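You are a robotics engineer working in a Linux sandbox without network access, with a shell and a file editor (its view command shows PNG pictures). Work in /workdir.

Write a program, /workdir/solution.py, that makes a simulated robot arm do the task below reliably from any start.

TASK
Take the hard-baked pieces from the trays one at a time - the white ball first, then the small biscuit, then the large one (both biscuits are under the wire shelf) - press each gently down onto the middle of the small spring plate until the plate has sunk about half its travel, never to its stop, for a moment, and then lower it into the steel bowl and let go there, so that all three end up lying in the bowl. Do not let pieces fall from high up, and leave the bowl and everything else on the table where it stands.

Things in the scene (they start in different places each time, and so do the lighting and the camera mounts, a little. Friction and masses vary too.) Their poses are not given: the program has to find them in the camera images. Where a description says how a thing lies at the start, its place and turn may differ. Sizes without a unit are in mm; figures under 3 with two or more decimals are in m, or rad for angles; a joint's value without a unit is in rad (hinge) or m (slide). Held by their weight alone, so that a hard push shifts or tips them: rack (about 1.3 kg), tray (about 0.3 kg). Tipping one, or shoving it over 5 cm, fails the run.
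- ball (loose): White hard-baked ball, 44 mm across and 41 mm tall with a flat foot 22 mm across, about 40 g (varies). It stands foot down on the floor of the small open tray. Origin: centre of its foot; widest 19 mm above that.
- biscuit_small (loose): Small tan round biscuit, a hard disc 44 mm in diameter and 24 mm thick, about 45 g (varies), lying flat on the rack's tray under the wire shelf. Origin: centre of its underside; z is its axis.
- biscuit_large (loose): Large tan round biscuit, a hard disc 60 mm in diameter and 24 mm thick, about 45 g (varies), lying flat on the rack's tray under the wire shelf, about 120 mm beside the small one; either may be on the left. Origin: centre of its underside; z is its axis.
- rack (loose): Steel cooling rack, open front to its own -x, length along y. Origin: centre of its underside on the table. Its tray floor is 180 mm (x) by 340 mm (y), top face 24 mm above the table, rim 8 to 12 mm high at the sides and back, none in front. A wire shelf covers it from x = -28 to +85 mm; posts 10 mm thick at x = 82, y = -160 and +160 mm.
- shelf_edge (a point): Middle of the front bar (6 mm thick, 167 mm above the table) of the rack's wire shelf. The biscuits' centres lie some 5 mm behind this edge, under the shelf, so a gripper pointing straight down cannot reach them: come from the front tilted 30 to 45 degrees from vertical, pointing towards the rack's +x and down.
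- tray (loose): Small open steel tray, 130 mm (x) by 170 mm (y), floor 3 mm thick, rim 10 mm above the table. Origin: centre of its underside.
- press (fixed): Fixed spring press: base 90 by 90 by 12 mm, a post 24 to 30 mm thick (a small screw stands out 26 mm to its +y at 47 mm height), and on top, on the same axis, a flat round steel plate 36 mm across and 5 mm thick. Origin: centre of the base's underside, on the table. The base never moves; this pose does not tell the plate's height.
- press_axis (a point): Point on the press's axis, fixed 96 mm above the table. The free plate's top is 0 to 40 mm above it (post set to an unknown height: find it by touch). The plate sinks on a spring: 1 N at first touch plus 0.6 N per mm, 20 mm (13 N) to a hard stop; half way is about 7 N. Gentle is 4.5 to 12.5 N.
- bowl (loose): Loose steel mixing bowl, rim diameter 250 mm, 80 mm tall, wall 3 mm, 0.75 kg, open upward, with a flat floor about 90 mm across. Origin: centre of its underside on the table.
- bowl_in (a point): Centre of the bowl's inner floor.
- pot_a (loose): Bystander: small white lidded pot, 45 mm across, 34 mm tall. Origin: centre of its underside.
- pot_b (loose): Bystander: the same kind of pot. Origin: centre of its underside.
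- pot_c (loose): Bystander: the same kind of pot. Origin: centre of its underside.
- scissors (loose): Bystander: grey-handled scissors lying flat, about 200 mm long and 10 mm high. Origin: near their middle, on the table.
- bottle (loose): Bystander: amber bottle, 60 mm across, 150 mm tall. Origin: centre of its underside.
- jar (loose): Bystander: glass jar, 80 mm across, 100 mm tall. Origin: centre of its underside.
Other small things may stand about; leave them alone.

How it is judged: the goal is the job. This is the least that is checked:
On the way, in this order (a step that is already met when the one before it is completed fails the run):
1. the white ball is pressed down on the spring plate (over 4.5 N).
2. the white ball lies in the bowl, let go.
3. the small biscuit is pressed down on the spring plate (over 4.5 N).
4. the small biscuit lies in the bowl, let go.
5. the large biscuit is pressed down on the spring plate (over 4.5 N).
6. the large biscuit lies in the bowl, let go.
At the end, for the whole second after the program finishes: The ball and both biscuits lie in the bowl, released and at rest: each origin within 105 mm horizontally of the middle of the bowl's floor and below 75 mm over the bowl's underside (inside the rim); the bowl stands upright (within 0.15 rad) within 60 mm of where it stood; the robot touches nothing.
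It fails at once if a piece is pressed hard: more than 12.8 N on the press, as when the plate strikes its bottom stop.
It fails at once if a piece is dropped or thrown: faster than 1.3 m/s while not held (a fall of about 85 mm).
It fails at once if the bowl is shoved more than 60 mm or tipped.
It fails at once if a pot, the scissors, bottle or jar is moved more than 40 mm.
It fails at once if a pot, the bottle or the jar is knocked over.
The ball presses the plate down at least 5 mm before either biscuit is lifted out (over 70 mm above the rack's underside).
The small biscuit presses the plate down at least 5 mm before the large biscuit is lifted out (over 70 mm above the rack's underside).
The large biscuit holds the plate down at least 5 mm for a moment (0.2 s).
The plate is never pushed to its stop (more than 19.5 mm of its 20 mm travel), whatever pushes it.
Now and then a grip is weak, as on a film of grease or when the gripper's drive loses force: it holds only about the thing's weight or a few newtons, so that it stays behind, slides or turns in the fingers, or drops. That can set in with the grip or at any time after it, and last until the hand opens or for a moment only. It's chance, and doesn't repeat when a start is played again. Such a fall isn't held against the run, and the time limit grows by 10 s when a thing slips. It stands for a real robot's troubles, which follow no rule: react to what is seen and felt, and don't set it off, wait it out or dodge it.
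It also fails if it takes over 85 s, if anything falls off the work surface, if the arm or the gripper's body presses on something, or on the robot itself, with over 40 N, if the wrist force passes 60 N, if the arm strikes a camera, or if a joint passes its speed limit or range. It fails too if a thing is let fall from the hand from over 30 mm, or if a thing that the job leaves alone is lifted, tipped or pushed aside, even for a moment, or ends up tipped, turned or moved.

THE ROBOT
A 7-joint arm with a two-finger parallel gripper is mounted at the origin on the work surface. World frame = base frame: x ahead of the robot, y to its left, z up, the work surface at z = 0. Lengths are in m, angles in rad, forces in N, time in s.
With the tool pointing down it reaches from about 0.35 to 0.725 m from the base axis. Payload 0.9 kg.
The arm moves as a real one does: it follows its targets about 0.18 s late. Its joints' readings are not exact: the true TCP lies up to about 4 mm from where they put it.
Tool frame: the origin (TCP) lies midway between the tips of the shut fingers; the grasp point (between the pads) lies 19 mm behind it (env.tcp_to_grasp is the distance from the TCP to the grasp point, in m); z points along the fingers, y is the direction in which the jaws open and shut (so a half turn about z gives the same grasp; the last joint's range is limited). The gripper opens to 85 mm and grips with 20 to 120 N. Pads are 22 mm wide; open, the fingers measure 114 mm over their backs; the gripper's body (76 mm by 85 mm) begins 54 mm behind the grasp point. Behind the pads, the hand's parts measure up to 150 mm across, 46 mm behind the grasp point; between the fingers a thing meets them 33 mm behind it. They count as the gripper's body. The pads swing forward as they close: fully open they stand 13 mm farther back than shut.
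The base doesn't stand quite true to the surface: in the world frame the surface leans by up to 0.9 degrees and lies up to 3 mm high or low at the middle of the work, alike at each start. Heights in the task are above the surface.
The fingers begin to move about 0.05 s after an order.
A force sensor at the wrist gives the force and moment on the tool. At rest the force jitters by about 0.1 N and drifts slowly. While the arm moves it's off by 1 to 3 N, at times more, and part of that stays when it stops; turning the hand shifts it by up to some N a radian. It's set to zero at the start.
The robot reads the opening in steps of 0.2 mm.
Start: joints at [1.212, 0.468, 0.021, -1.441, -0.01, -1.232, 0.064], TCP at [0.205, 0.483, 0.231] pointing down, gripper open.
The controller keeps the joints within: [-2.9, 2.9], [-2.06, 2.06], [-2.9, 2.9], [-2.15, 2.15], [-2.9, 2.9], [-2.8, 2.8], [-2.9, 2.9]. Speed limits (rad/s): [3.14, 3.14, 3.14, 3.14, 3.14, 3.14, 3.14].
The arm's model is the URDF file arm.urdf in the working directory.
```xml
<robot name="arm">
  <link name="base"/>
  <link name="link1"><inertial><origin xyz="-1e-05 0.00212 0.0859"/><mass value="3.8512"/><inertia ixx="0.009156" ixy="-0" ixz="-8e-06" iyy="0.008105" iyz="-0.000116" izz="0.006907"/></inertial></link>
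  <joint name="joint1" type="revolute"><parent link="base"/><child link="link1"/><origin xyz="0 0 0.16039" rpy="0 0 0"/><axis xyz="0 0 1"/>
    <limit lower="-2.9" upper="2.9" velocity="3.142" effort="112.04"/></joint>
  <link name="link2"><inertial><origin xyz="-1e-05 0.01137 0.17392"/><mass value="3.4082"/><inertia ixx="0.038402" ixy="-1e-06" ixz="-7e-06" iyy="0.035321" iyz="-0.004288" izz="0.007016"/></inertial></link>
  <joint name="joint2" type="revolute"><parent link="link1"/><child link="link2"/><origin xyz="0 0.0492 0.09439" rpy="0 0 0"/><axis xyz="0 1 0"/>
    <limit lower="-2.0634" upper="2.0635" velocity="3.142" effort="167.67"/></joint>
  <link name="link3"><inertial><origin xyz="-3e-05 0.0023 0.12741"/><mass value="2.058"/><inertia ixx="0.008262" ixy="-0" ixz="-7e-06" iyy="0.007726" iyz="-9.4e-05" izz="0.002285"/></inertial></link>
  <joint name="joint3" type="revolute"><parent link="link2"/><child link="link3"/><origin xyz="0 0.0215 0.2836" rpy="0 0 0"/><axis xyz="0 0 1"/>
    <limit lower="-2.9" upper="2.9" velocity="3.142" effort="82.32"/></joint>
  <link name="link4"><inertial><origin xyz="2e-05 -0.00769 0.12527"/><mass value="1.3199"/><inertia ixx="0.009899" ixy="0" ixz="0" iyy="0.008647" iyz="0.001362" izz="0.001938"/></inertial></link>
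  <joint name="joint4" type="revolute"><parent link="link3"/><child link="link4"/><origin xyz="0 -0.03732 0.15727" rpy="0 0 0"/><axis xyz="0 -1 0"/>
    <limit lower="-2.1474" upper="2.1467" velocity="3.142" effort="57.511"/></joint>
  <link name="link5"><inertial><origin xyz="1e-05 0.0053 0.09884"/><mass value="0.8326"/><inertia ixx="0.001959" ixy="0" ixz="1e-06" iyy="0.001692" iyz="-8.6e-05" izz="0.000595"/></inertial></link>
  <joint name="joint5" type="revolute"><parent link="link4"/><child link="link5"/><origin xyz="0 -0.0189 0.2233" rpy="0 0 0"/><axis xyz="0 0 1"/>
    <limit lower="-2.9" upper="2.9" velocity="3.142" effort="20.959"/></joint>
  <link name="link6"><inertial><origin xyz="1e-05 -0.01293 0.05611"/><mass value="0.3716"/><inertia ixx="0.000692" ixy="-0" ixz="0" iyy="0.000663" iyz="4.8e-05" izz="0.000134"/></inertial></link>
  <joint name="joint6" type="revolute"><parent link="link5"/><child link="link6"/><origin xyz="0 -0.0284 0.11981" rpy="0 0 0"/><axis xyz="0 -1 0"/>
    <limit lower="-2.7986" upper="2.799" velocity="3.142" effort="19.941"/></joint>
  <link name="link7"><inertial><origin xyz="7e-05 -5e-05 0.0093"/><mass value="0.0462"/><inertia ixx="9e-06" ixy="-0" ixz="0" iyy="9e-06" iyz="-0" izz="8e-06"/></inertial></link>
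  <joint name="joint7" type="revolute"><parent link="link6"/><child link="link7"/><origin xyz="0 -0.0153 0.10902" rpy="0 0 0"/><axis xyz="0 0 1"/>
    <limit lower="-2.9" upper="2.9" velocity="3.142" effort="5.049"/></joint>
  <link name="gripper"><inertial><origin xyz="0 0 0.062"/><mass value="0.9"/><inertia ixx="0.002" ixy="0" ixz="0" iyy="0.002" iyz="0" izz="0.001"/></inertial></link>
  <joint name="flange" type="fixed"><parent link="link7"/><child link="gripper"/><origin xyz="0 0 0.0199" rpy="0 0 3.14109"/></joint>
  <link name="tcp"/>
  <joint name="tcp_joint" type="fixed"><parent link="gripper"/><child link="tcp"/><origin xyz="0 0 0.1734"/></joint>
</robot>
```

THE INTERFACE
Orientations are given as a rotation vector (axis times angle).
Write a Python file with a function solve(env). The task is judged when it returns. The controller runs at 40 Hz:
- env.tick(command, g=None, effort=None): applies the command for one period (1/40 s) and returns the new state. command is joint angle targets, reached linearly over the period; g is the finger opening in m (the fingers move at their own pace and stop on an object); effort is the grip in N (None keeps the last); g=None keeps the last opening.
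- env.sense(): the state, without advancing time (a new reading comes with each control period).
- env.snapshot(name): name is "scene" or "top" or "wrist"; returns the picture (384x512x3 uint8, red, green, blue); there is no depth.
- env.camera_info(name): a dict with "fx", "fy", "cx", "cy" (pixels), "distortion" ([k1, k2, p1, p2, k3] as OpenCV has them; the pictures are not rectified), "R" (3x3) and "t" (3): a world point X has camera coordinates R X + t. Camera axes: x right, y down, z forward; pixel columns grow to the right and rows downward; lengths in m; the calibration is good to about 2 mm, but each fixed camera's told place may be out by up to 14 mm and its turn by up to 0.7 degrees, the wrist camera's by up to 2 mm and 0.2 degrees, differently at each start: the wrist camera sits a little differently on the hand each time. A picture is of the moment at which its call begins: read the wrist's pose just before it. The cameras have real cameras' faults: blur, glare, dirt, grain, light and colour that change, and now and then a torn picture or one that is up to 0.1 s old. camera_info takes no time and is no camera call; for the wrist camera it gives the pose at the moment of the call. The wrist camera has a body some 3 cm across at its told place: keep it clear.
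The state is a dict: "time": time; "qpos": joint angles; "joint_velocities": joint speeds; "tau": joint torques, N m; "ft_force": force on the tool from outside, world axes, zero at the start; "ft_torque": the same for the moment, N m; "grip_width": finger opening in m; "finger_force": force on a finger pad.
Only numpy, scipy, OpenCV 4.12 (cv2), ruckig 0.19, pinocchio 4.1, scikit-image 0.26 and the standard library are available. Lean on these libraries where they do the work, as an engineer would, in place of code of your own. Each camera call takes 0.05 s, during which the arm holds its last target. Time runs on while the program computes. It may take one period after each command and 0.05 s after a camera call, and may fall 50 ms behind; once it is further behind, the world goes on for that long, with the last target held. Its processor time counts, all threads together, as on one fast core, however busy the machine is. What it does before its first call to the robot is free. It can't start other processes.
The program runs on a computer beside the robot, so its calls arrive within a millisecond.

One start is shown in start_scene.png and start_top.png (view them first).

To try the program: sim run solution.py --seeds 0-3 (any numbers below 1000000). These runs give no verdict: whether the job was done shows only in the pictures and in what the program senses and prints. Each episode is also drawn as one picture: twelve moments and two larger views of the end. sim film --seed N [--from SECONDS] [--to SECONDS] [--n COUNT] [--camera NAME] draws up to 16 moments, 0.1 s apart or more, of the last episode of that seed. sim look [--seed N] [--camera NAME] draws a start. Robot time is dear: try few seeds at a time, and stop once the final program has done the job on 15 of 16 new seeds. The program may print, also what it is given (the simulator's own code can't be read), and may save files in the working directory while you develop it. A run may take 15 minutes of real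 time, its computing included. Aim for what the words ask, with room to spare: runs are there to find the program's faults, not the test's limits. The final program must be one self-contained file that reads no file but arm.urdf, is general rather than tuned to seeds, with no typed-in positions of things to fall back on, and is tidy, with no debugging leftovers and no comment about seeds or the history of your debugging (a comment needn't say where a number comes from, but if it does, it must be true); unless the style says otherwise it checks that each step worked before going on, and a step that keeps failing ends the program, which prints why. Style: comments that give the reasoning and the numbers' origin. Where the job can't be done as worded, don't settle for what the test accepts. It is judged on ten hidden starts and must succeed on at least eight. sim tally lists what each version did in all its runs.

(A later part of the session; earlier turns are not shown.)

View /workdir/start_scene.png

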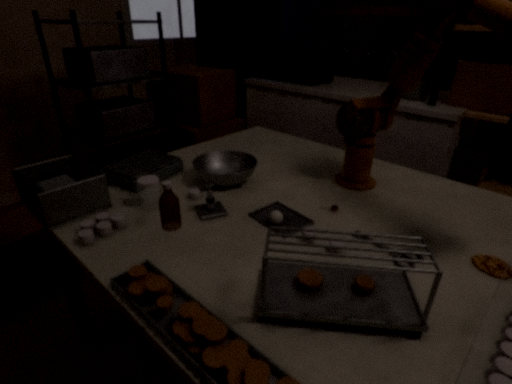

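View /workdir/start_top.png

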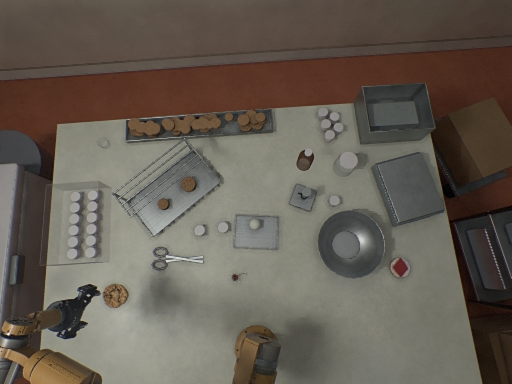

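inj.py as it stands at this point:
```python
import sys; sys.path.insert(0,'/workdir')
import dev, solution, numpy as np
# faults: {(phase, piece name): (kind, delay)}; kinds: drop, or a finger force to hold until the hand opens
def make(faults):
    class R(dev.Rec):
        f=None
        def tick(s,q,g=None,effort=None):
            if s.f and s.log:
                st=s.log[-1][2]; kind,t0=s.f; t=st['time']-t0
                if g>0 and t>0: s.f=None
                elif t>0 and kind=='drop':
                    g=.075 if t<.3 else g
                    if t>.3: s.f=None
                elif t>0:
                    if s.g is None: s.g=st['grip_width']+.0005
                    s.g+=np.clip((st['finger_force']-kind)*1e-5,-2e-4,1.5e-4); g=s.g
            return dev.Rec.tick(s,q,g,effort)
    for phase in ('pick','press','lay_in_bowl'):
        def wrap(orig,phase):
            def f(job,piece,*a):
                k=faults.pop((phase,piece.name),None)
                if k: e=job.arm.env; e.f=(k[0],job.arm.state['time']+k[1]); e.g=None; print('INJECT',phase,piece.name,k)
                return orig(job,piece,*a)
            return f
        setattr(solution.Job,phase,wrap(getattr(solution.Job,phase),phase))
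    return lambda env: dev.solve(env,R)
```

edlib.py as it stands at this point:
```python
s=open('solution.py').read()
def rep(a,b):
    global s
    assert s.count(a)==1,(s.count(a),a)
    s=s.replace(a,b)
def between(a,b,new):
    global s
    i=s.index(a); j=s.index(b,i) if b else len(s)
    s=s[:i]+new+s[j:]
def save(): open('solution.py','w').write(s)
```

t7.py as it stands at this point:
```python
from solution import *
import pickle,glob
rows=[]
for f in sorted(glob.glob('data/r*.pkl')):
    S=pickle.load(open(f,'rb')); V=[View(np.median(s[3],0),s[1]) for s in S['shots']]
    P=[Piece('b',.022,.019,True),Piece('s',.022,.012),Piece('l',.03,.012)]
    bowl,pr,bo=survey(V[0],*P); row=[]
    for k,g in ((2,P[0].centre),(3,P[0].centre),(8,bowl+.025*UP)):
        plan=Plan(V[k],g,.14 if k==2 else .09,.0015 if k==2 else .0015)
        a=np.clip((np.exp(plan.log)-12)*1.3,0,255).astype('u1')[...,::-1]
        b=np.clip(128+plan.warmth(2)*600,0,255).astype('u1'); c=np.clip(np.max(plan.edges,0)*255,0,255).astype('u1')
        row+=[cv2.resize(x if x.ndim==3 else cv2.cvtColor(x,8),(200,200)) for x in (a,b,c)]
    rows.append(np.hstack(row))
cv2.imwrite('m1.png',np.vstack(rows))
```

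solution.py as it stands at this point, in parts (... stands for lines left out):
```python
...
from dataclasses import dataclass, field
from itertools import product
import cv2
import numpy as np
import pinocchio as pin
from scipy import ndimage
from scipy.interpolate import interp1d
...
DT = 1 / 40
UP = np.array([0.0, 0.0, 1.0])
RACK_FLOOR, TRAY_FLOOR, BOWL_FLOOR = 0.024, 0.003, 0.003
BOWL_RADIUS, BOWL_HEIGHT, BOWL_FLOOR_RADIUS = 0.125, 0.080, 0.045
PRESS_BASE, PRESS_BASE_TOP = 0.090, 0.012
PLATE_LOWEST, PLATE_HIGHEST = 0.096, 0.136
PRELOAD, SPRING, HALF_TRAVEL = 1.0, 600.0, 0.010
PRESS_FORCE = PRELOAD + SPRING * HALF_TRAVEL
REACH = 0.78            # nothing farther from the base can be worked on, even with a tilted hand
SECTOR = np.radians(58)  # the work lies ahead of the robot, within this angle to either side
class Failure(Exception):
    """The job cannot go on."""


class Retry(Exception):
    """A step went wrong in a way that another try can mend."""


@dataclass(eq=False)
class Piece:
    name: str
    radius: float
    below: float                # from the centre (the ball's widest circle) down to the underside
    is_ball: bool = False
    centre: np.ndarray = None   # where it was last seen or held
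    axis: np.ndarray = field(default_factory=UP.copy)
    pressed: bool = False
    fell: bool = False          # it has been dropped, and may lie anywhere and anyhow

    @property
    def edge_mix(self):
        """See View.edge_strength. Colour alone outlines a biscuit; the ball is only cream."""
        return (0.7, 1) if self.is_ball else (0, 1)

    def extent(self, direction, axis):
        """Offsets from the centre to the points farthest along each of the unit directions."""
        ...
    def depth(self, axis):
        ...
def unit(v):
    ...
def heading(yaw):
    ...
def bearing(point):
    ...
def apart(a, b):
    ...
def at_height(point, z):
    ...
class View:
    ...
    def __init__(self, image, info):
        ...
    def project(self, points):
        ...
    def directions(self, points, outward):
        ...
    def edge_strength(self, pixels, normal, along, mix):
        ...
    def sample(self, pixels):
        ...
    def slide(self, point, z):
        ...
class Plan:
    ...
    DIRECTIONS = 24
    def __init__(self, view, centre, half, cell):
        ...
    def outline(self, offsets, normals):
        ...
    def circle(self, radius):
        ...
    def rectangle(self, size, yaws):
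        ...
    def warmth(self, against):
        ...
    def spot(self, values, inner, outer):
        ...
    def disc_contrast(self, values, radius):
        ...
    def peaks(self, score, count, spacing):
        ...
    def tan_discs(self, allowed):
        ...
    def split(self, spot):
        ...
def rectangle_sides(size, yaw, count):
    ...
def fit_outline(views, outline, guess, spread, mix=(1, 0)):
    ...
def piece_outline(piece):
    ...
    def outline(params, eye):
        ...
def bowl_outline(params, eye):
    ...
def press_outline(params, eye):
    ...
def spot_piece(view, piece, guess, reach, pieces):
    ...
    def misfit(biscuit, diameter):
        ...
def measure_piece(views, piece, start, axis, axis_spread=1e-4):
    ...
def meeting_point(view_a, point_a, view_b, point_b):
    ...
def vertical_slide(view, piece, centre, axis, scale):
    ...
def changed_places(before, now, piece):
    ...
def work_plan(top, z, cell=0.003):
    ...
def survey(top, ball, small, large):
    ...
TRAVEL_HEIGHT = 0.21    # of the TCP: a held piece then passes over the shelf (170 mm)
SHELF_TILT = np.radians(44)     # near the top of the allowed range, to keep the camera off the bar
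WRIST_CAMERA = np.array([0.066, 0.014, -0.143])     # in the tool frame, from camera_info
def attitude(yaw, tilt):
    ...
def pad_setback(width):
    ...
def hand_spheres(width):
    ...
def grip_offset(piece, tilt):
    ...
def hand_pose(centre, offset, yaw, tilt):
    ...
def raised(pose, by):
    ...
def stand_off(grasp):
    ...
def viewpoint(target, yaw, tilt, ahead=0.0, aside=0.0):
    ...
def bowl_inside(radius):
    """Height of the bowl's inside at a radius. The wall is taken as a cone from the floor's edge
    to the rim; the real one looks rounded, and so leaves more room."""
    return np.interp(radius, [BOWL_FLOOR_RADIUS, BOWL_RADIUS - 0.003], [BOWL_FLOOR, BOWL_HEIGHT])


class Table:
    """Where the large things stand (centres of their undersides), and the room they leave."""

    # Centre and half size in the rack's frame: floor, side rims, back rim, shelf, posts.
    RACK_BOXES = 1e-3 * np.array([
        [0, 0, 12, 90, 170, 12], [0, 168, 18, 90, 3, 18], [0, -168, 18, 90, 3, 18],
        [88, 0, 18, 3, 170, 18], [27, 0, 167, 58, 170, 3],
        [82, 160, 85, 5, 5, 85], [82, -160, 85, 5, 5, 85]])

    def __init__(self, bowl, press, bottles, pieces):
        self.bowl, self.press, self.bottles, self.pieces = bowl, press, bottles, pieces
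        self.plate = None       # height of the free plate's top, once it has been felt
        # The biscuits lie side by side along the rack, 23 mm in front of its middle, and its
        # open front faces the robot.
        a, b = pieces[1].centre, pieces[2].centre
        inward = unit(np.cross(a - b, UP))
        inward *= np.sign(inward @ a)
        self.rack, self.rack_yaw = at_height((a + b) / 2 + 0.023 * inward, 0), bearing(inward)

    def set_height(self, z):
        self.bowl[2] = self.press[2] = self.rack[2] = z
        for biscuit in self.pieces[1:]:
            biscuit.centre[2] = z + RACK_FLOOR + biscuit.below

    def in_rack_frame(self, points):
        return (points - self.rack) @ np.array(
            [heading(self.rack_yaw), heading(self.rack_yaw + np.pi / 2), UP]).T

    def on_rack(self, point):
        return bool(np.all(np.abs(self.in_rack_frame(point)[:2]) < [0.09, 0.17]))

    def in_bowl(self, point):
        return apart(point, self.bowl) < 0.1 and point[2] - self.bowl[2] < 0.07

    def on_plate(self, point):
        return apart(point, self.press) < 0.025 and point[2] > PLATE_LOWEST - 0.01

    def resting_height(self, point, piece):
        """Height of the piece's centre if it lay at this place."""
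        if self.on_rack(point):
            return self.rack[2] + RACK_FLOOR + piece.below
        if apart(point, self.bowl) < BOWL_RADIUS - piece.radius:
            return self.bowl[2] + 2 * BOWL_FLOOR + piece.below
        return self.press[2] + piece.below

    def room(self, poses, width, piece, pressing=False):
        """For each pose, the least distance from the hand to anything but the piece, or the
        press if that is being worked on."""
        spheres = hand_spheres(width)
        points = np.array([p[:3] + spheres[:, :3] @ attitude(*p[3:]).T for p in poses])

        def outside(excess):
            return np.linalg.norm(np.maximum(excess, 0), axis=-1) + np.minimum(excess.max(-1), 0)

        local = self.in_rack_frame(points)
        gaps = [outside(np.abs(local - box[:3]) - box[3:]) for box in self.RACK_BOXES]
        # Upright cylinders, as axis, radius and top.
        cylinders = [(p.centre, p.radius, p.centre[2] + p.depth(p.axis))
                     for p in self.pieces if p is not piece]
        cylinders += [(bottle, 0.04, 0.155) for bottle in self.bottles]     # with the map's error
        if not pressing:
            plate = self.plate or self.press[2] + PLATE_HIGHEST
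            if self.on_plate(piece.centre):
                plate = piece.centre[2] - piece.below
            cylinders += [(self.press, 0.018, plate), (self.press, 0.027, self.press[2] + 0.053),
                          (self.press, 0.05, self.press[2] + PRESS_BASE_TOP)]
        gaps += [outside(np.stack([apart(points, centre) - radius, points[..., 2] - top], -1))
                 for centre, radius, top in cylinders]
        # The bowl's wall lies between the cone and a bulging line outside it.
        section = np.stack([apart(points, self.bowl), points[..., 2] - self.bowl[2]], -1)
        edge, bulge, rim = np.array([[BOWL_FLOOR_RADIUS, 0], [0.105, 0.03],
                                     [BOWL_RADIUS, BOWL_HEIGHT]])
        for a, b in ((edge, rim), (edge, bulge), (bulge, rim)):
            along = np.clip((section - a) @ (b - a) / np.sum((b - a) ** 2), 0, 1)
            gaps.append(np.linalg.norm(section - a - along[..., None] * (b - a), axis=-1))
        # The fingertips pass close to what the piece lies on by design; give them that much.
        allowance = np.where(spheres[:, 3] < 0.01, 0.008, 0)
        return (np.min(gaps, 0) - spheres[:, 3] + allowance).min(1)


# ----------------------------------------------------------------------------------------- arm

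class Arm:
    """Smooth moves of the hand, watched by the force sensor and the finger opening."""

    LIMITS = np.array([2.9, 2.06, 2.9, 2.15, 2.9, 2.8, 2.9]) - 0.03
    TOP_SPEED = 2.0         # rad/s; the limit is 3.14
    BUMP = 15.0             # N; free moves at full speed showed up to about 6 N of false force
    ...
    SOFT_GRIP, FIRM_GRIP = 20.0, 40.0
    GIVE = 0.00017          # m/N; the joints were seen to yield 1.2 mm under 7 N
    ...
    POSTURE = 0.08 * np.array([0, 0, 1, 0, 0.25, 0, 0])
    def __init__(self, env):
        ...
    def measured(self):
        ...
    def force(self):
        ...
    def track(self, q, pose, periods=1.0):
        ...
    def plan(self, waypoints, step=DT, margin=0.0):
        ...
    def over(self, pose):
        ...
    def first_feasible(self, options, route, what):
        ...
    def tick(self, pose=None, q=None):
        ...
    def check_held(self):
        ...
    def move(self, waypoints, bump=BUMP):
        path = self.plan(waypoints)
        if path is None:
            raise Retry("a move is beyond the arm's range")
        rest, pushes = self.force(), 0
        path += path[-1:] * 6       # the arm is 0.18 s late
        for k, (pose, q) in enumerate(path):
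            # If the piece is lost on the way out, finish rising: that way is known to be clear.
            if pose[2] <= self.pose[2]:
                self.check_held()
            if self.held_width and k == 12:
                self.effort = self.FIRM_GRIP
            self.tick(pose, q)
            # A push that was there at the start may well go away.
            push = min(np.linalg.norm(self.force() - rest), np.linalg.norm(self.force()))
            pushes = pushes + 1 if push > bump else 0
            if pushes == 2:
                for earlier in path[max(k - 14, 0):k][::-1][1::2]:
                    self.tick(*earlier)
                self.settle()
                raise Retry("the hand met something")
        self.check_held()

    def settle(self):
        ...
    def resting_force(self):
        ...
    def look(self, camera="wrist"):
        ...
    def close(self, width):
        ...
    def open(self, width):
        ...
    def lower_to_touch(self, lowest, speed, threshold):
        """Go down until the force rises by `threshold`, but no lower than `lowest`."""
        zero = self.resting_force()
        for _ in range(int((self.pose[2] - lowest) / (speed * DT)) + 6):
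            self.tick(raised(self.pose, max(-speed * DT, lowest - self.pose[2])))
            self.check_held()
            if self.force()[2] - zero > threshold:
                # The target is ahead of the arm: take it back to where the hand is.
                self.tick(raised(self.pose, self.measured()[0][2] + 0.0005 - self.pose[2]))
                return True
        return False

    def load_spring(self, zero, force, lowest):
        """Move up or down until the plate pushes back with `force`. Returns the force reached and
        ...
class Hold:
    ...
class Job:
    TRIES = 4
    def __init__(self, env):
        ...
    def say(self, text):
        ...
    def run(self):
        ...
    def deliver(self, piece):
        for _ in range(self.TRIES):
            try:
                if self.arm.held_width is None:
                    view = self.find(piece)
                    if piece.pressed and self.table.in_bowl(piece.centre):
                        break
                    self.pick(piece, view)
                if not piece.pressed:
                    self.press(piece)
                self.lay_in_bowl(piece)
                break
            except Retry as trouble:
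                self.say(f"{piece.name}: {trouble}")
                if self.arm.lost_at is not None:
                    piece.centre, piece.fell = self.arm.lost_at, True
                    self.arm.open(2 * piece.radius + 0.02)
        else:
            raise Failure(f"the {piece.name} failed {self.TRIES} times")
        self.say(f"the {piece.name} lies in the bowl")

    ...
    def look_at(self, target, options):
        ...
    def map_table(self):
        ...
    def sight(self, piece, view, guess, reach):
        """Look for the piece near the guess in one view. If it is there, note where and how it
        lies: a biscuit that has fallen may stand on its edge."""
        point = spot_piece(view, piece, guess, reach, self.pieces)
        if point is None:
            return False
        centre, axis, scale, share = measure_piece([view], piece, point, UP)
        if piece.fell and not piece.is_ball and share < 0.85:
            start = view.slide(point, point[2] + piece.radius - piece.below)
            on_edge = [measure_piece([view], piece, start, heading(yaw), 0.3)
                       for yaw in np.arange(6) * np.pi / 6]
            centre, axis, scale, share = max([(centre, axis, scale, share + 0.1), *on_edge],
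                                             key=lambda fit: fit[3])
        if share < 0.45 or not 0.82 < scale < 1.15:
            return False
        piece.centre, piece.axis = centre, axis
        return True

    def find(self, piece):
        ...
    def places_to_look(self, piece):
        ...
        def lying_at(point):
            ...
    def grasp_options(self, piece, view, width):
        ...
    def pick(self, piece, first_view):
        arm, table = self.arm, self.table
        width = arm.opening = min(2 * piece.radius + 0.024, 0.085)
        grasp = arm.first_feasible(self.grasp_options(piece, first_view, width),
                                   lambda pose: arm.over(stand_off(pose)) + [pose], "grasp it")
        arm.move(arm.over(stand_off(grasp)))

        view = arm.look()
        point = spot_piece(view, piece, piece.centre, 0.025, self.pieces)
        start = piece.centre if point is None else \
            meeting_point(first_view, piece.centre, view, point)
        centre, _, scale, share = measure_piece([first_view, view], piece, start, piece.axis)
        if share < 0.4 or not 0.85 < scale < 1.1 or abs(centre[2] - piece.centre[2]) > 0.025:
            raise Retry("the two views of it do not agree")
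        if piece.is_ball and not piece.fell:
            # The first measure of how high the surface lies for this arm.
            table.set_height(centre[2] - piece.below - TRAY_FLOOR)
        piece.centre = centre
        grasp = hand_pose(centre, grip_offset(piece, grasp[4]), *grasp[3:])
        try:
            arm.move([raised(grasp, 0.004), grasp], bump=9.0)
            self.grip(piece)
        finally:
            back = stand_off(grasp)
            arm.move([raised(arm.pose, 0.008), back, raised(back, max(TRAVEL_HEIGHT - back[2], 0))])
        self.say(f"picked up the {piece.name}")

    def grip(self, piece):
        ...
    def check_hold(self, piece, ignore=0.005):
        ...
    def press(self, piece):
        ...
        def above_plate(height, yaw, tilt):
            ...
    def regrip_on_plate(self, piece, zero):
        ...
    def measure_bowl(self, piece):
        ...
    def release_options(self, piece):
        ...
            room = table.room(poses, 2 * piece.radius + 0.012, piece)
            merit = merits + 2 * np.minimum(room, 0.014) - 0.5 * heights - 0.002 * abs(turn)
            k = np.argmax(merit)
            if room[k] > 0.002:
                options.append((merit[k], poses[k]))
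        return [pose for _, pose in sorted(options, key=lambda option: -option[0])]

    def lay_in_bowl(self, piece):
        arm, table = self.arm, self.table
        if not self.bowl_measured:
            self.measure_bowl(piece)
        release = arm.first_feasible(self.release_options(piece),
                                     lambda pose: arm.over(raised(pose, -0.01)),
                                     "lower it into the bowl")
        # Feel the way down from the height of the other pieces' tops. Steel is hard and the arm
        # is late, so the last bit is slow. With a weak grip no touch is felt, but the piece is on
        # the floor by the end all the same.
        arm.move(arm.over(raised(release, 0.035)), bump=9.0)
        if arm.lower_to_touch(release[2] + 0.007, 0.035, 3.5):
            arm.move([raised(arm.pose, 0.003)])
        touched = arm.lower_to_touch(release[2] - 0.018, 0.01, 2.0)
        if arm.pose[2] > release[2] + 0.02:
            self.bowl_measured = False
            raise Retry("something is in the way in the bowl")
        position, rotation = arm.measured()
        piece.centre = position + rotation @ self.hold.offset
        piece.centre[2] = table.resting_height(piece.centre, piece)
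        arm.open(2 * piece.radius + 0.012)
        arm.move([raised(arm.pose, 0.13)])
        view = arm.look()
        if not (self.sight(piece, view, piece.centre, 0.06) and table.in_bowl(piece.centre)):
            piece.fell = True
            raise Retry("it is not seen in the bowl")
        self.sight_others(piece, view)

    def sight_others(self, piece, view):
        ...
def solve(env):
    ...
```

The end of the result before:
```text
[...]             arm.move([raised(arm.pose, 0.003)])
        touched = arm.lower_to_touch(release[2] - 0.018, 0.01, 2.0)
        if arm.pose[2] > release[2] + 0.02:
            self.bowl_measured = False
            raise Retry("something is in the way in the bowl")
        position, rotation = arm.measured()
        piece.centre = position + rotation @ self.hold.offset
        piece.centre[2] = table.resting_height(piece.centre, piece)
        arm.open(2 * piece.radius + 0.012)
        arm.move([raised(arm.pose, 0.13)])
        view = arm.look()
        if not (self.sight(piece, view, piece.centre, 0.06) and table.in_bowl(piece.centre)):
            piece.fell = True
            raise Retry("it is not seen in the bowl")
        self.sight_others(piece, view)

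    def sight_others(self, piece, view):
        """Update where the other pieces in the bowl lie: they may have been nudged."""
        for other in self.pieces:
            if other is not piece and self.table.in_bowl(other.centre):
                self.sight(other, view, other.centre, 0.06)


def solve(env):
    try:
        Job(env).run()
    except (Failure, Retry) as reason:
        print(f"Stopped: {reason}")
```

```bash
cd /workdir; sed -i 's/touched = arm.lower_to_touch/arm.lower_to_touch/' solution.py
python - <<'E'
import pickle,glob,numpy as np
for f in sorted(glob.glob('data/r*.pkl')):
    L=pickle.load(open(f,'rb'))['log']; F=np.array([l[2]['ft_force'] for l in L]); v=np.array([np.abs(l[2]['joint_velocities']).max() for l in L])
    n=np.linalg.norm(F,axis=1); two=np.minimum(n[1:],n[:-1])*(v[1:]>.3); print(f,n[v>.3].max().round(1),two.max().round(1))
E
echo "import sys; sys.path.insert(0,'/workdir')
import inj
solve=inj.make({('press','small biscuit'):('drop',.1),('lay_in_bowl','large biscuit'):('drop',1.0)})" > iE.py; sim run iE.py --seeds 108
```

```text
data/r03002.pkl 10.0 9.8
data/r08312.pkl 7.2 7.1
data/r11315.pkl 6.5 5.8
data/r13531.pkl 21.6 20.6
data/r13663.pkl 8.2 7.8
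data/r48089.pkl 7.3 6.5
data/r48578.pkl 5.8 5.6
data/r81947.pkl 8.6 7.2
data/r86575.pkl 7.7 5.7
data/r91561.pkl 6.2 5.2
seed 108: ran (61.68 s, 0.33 s of it while the program computed)
  peaks (forces smoothed over 0.04 s; joint_speed as a share of its limit): {'wrist_N': 10.02, 'joint_speed': 0.6}
  printed:
      8.4 s  picked up the ball
     12.3 s  pressed the ball with 6.7 N; the plate stands at 130 mm
     19.4 s  the ball lies in the bowl
     26.0 s  picked up the small biscuit
    INJECT press small biscuit ('drop', 0.1)
     26.8 s  small biscuit: it left the fingers
     30.0 s  small biscuit: the two views of it do not agree
     36.3 s  picked up the small biscuit
     40.0 s  pressed the small biscuit with 6.9 N; the plate stands at 130 mm
     46.0 s  the small biscuit lies in the bowl
     52.7 s  picked up the large biscuit
     56.3 s  pressed the large biscuit with 6.5 N; the plate stands at 134 mm
    INJECT lay_in_bowl large biscuit ('drop', 1.0)
     57.9 s  large biscuit: it left the fingers
     60.1 s  the large biscuit lies in the bowl
     60.1 s  all three pieces were pressed and lie in the bowl
    data/r19335.pkl
seed 108 drawn, picture: /workdir/pics/film_18_108.png
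1 run
```

```bash
cd /workdir; python - <<'E'
from edlib import *
rep("arm.move(arm.over(raised(release, 0.035)), bump=9.0)","arm.move(arm.over(raised(release, 0.035)))")
rep("# N; free moves at full speed showed up to about 6 N of false force","# N; free moves at full speed showed up to 10 N of false force")
save()
import pickle,numpy as np,cv2
S=pickle.load(open('data/r19335.pkl','rb'))
cv2.imwrite('m0.png',np.hstack([np.median(s[3],0).astype('u1')[...,::-1] for s in S['shots'] if 26.5<s[2]['time']<35.5][:4]))
E
```

View /workdir/m0.png

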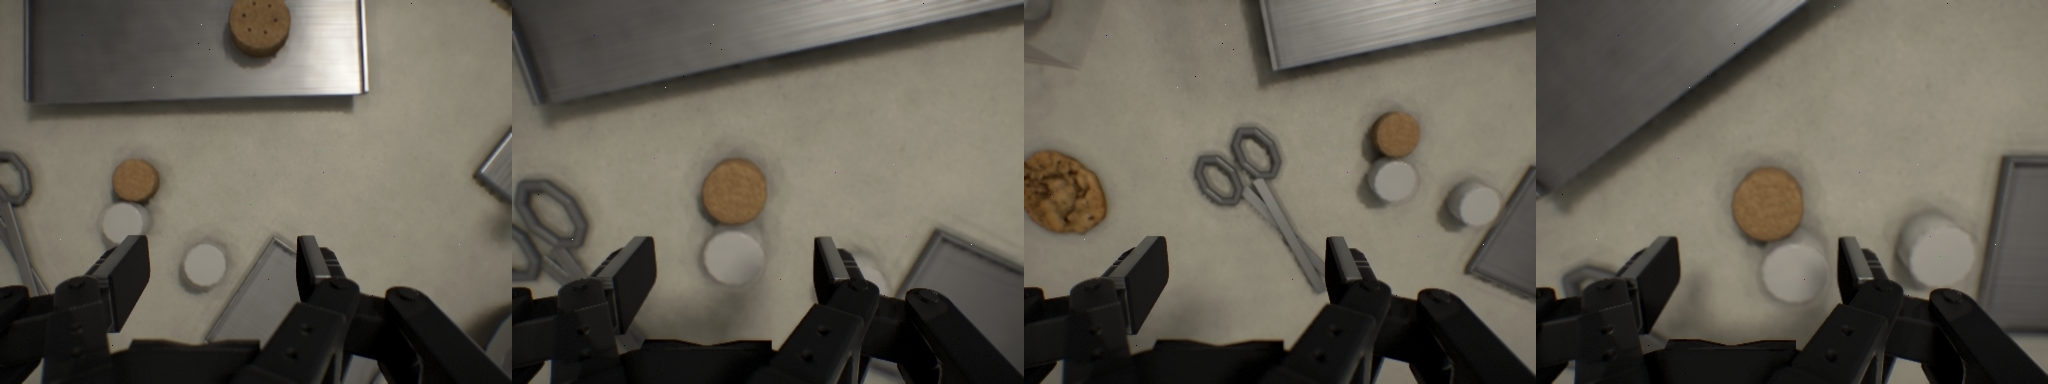

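```bash
cd /workdir; python - <<'E'
from edlib import *
rep('''            return False
        centre, axis, scale, share = measure_piece([view], piece, point, UP)''','''            return False
        if piece.fell and not self.table.on_plate(guess):
            point = view.slide(point, self.table.resting_height(point, piece))
        centre, axis, scale, share = measure_piece([view], piece, point, UP)''')
save()
E
grep -n -i 'dbg\|seed' solution.py; sim run solution.py --seeds 200-203
```

```text
seed 200: ran (55.4 s, 0.2 s of it while the program computed)
  peaks (forces smoothed over 0.04 s; joint_speed as a share of its limit): {'wrist_N': 10.59, 'joint_speed': 0.55}
  printed:
      8.3 s  picked up the ball
     12.8 s  pressed the ball with 6.8 N; the plate stands at 108 mm
     20.3 s  ball: it is not seen in the bowl
     21.9 s  the ball lies in the bowl
     28.5 s  picked up the small biscuit
     31.9 s  pressed the small biscuit with 6.7 N; the plate stands at 114 mm
     37.4 s  the small biscuit lies in the bowl
     44.3 s  picked up the large biscuit
     48.2 s  pressed the large biscuit with 6.8 N; the plate stands at 113 mm
     54.0 s  the large biscuit lies in the bowl
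     54.0 s  all three pieces were pressed and lie in the bowl
seed 201: ran (54.01 s, 0.21 s of it while the program computed)
  peaks (forces smoothed over 0.04 s; joint_speed as a share of its limit): {'wrist_N': 10.85, 'joint_speed': 0.57}
  printed:
      8.4 s  picked up the ball
     12.4 s  pressed the ball with 7.3 N; the plate stands at 120 mm
     19.3 s  the ball lies in the bowl
     26.1 s  picked up the small biscuit
     29.9 s  pressed the small biscuit with 6.9 N; the plate stands at 121 mm
     35.8 s  the small biscuit lies in the bowl
     42.7 s  picked up the large biscuit
     46.7 s  pressed the large biscuit with 7.1 N; the plate stands at 122 mm
     52.6 s  the large biscuit lies in the bowl
     52.6 s  all three pieces were pressed and lie in the bowl
seed 202: ran (54.78 s, 0.21 s of it while the program computed)
  peaks (forces smoothed over 0.04 s; joint_speed as a share of its limit): {'wrist_N': 11.01, 'joint_speed': 0.57}
  printed:
      7.2 s  the grip on the ball is slack
      9.1 s  picked up the ball
     13.2 s  pressed the ball with 7.1 N; the plate stands at 119 mm
     20.5 s  the ball lies in the bowl
     26.0 s  the grip on the small biscuit is slack
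     28.0 s  picked up the small biscuit
     31.8 s  pressed the small biscuit with 6.6 N; the plate stands at 121 mm
     37.3 s  the small biscuit lies in the bowl
     44.0 s  picked up the large biscuit
     47.7 s  pressed the large biscuit with 6.8 N; the plate stands at 120 mm
     53.3 s  the large biscuit lies in the bowl
     53.3 s  all three pieces were pressed and lie in the bowl
seed 203: ran (53.43 s, 0.2 s of it while the program computed)
  peaks (forces smoothed over 0.04 s; joint_speed as a share of its limit): {'wrist_N': 13.41, 'joint_speed': 0.58}
  printed:
      8.3 s  picked up the ball
     12.4 s  pressed the ball with 7.1 N; the plate stands at 117 mm
     19.6 s  the ball lies in the bowl
     26.3 s  picked up the small biscuit
     29.9 s  pressed the small biscuit with 7.0 N; the plate stands at 116 mm
     35.6 s  the small biscuit lies in the bowl
     42.4 s  picked up the large biscuit
     46.1 s  pressed the large biscuit with 6.9 N; the plate stands at 117 mm
     52.0 s  the large biscuit lies in the bowl
     52.0 s  all three pieces were pressed and lie in the bowl
seed 200 drawn, picture: /workdir/pics/film_22_200.png
seed 201 drawn, picture: /workdir/pics/film_22_201.png
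seed 202 drawn, picture: /workdir/pics/film_22_202.png
seed 203 drawn, picture: /workdir/pics/film_22_203.png
4 run
```

View /workdir/pics/film_22_200.png

```bash
cd /workdir; sim film --seed 200 --from 5.5 --to 22 --n 16 --camera wrist
```

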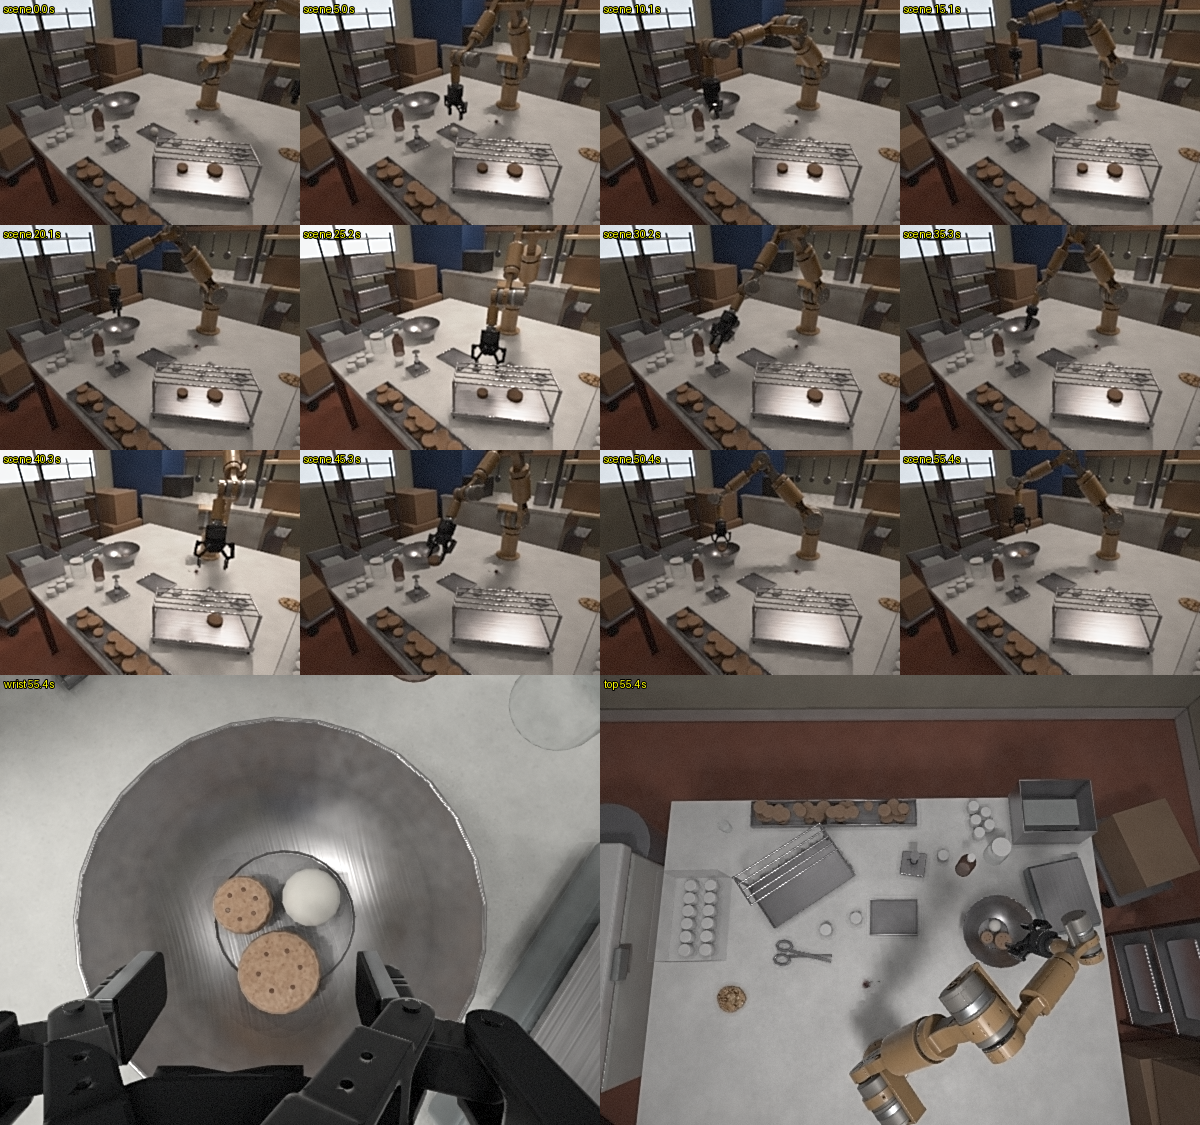

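```text
picture: /workdir/pics/part_1_200.png
```

View /workdir/pics/part_1_200.png

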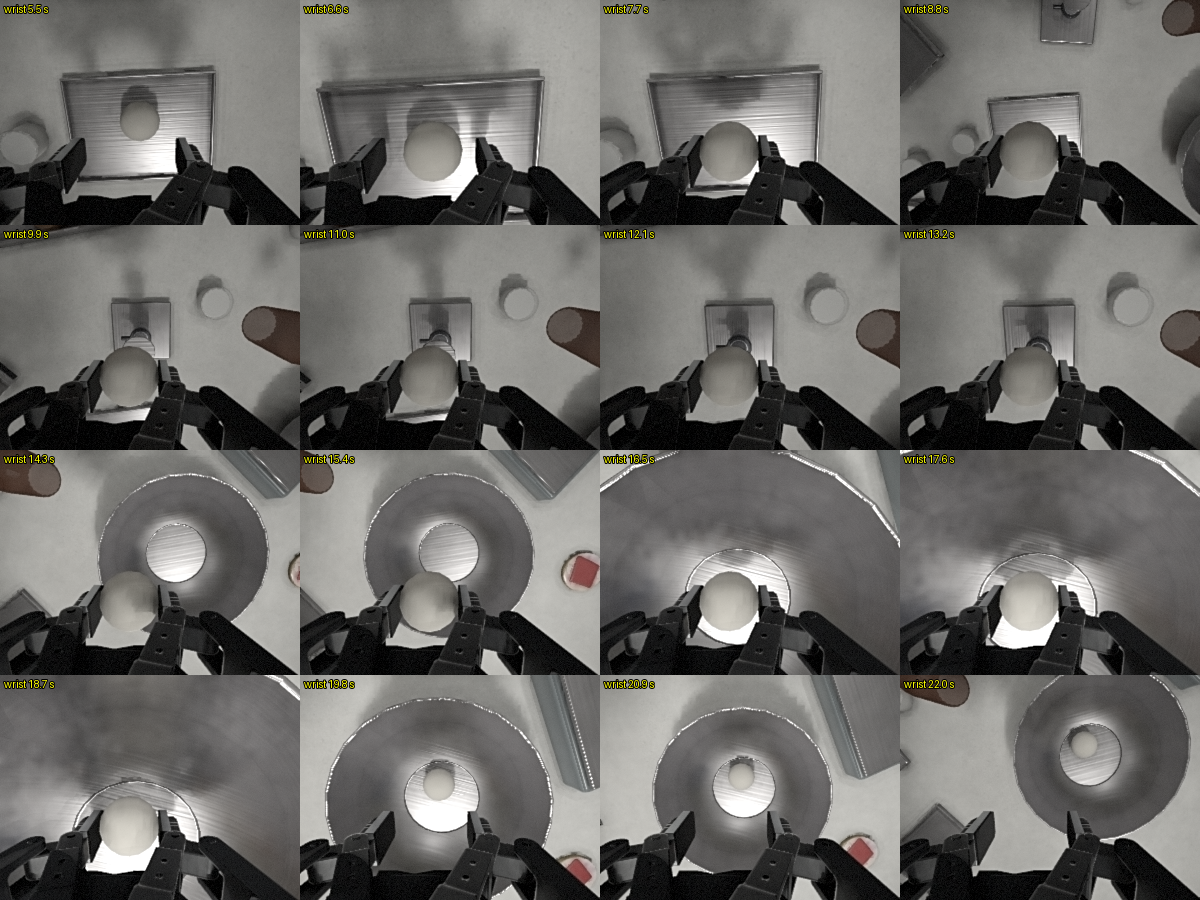

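```bash
cd /workdir; python - <<'E'
from edlib import *
rep('''        piece.centre = centre
        grasp = hand_pose(centre, grip_offset(piece, grasp[4]), *grasp[3:])
        try:
            arm.move([raised(grasp, 0.004), grasp], bump=9.0)
            self.grip(piece)
        finally:
''','''        piece.centre = centre + piece.height_error * UP
        grasp = hand_pose(piece.centre, grip_offset(piece, grasp[4]), *grasp[3:])
        try:
            arm.move([raised(grasp, 0.004), grasp], bump=9.0)
            self.grip(piece)
        except Bump:
            # Most likely the fingertips met the floor, because glare made the piece seem too low.
            piece.height_error = 0.005
            raise
        finally:
''')
rep('''anywhere and anyhow
''','''anywhere and anyhow
    height_error: float = 0.0   # how much higher it is taken to lie than the camera says
''')
rep('''@dataclass(eq=False)
class Piece''','''class Bump(Retry):
    """The hand met something, and has backed off."""


@dataclass(eq=False)
class Piece''')
rep('raise Retry("the hand met something")','raise Bump("the hand met something")')
save()
E
sim run solution.py --seeds 300-305
```

```text
seed 300: ran (55.82 s, 0.19 s of it while the program computed)
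  peaks (forces smoothed over 0.04 s; joint_speed as a share of its limit): {'wrist_N': 10.38, 'joint_speed': 0.58}
  printed:
      8.2 s  picked up the ball
     12.4 s  pressed the ball with 7.0 N; the plate stands at 116 mm
     19.8 s  the ball lies in the bowl
     26.5 s  picked up the small biscuit
     30.6 s  pressed the small biscuit with 7.2 N; the plate stands at 118 mm
     36.3 s  the small biscuit lies in the bowl
     41.7 s  the grip on the large biscuit is slack
     43.7 s  picked up the large biscuit
     47.6 s  pressed the large biscuit with 7.0 N; the plate stands at 115 mm
     54.4 s  the large biscuit lies in the bowl
     54.4 s  all three pieces were pressed and lie in the bowl
seed 301: ran (55.01 s, 0.18 s of it while the program computed)
  peaks (forces smoothed over 0.04 s; joint_speed as a share of its limit): {'wrist_N': 8.36, 'joint_speed': 0.58}
  printed:
      8.2 s  picked up the ball
     12.7 s  pressed the ball with 7.2 N; the plate stands at 108 mm
     19.8 s  the ball lies in the bowl
     26.8 s  picked up the small biscuit
     30.8 s  pressed the small biscuit with 7.0 N; the plate stands at 109 mm
     36.8 s  the small biscuit lies in the bowl
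     43.8 s  picked up the large biscuit
     47.6 s  pressed the large biscuit with 7.1 N; the plate stands at 109 mm
     53.6 s  the large biscuit lies in the bowl
     53.6 s  all three pieces were pressed and lie in the bowl
seed 302: ran (53.35 s, 0.2 s of it while the program computed)
  peaks (forces smoothed over 0.04 s; joint_speed as a share of its limit): {'wrist_N': 8.54, 'joint_speed': 0.59}
  printed:
      8.5 s  picked up the ball
     12.4 s  pressed the ball with 7.0 N; the plate stands at 126 mm
     19.6 s  the ball lies in the bowl
     26.4 s  picked up the small biscuit
     30.1 s  pressed the small biscuit with 6.6 N; the plate stands at 126 mm
     35.8 s  the small biscuit lies in the bowl
     42.6 s  picked up the large biscuit
     46.3 s  pressed the large biscuit with 6.3 N; the plate stands at 127 mm
     51.9 s  the large biscuit lies in the bowl
     51.9 s  all three pieces were pressed and lie in the bowl
seed 303: ran (51.76 s, 0.13 s of it while the program computed)
  peaks (forces smoothed over 0.04 s; joint_speed as a share of its limit): {'wrist_N': 11.9, 'joint_speed': 0.6}
  printed:
      8.3 s  picked up the ball
     12.3 s  pressed the ball with 7.1 N; the plate stands at 120 mm
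     19.4 s  the ball lies in the bowl
     26.3 s  picked up the small biscuit
     29.9 s  pressed the small biscuit with 6.9 N; the plate stands at 123 mm
     35.0 s  the small biscuit lies in the bowl
     41.7 s  picked up the large biscuit
     45.1 s  pressed the large biscuit with 6.9 N; the plate stands at 127 mm
     50.3 s  the large biscuit lies in the bowl
     50.3 s  all three pieces were pressed and lie in the bowl
seed 304: ran (55.29 s, 0.17 s of it while the program computed)
  peaks (forces smoothed over 0.04 s; joint_speed as a share of its limit): {'wrist_N': 11.2, 'joint_speed': 0.57}
  printed:
      8.2 s  picked up the ball
     12.1 s  pressed the ball with 7.2 N; the plate stands at 122 mm
     19.3 s  ball: it is not seen in the bowl
     21.0 s  the ball lies in the bowl
     27.5 s  picked up the small biscuit
     30.8 s  pressed the small biscuit with 7.3 N; the plate stands at 123 mm
     36.9 s  the small biscuit lies in the bowl
     43.8 s  picked up the large biscuit
     47.7 s  pressed the large biscuit with 6.7 N; the plate stands at 124 mm
     53.8 s  the large biscuit lies in the bowl
     53.8 s  all three pieces were pressed and lie in the bowl
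seed 305: ran (52.63 s, 0.13 s of it while the program computed)
  peaks (forces smoothed over 0.04 s; joint_speed as a share of its limit): {'wrist_N': 12.42, 'joint_speed': 0.59}
  printed:
      8.4 s  picked up the ball
     12.1 s  pressed the ball with 7.0 N; the plate stands at 130 mm
     19.2 s  the ball lies in the bowl
     26.1 s  picked up the small biscuit
     29.8 s  pressed the small biscuit with 6.9 N; the plate stands at 134 mm
     35.1 s  the small biscuit lies in the bowl
     41.9 s  picked up the large biscuit
     45.7 s  pressed the large biscuit with 6.6 N; the plate stands at 132 mm
     51.2 s  the large biscuit lies in the bowl
     51.2 s  all three pieces were pressed and lie in the bowl
seed 300 drawn, picture: /workdir/pics/film_28_300.png
seed 301 drawn, picture: /workdir/pics/film_28_301.png
seed 302 drawn, picture: /workdir/pics/film_28_302.png
seed 303 drawn, picture: /workdir/pics/film_28_303.png
seed 304 drawn, picture: /workdir/pics/film_28_304.png
seed 305 drawn, picture: /workdir/pics/film_28_305.png
6 run
```

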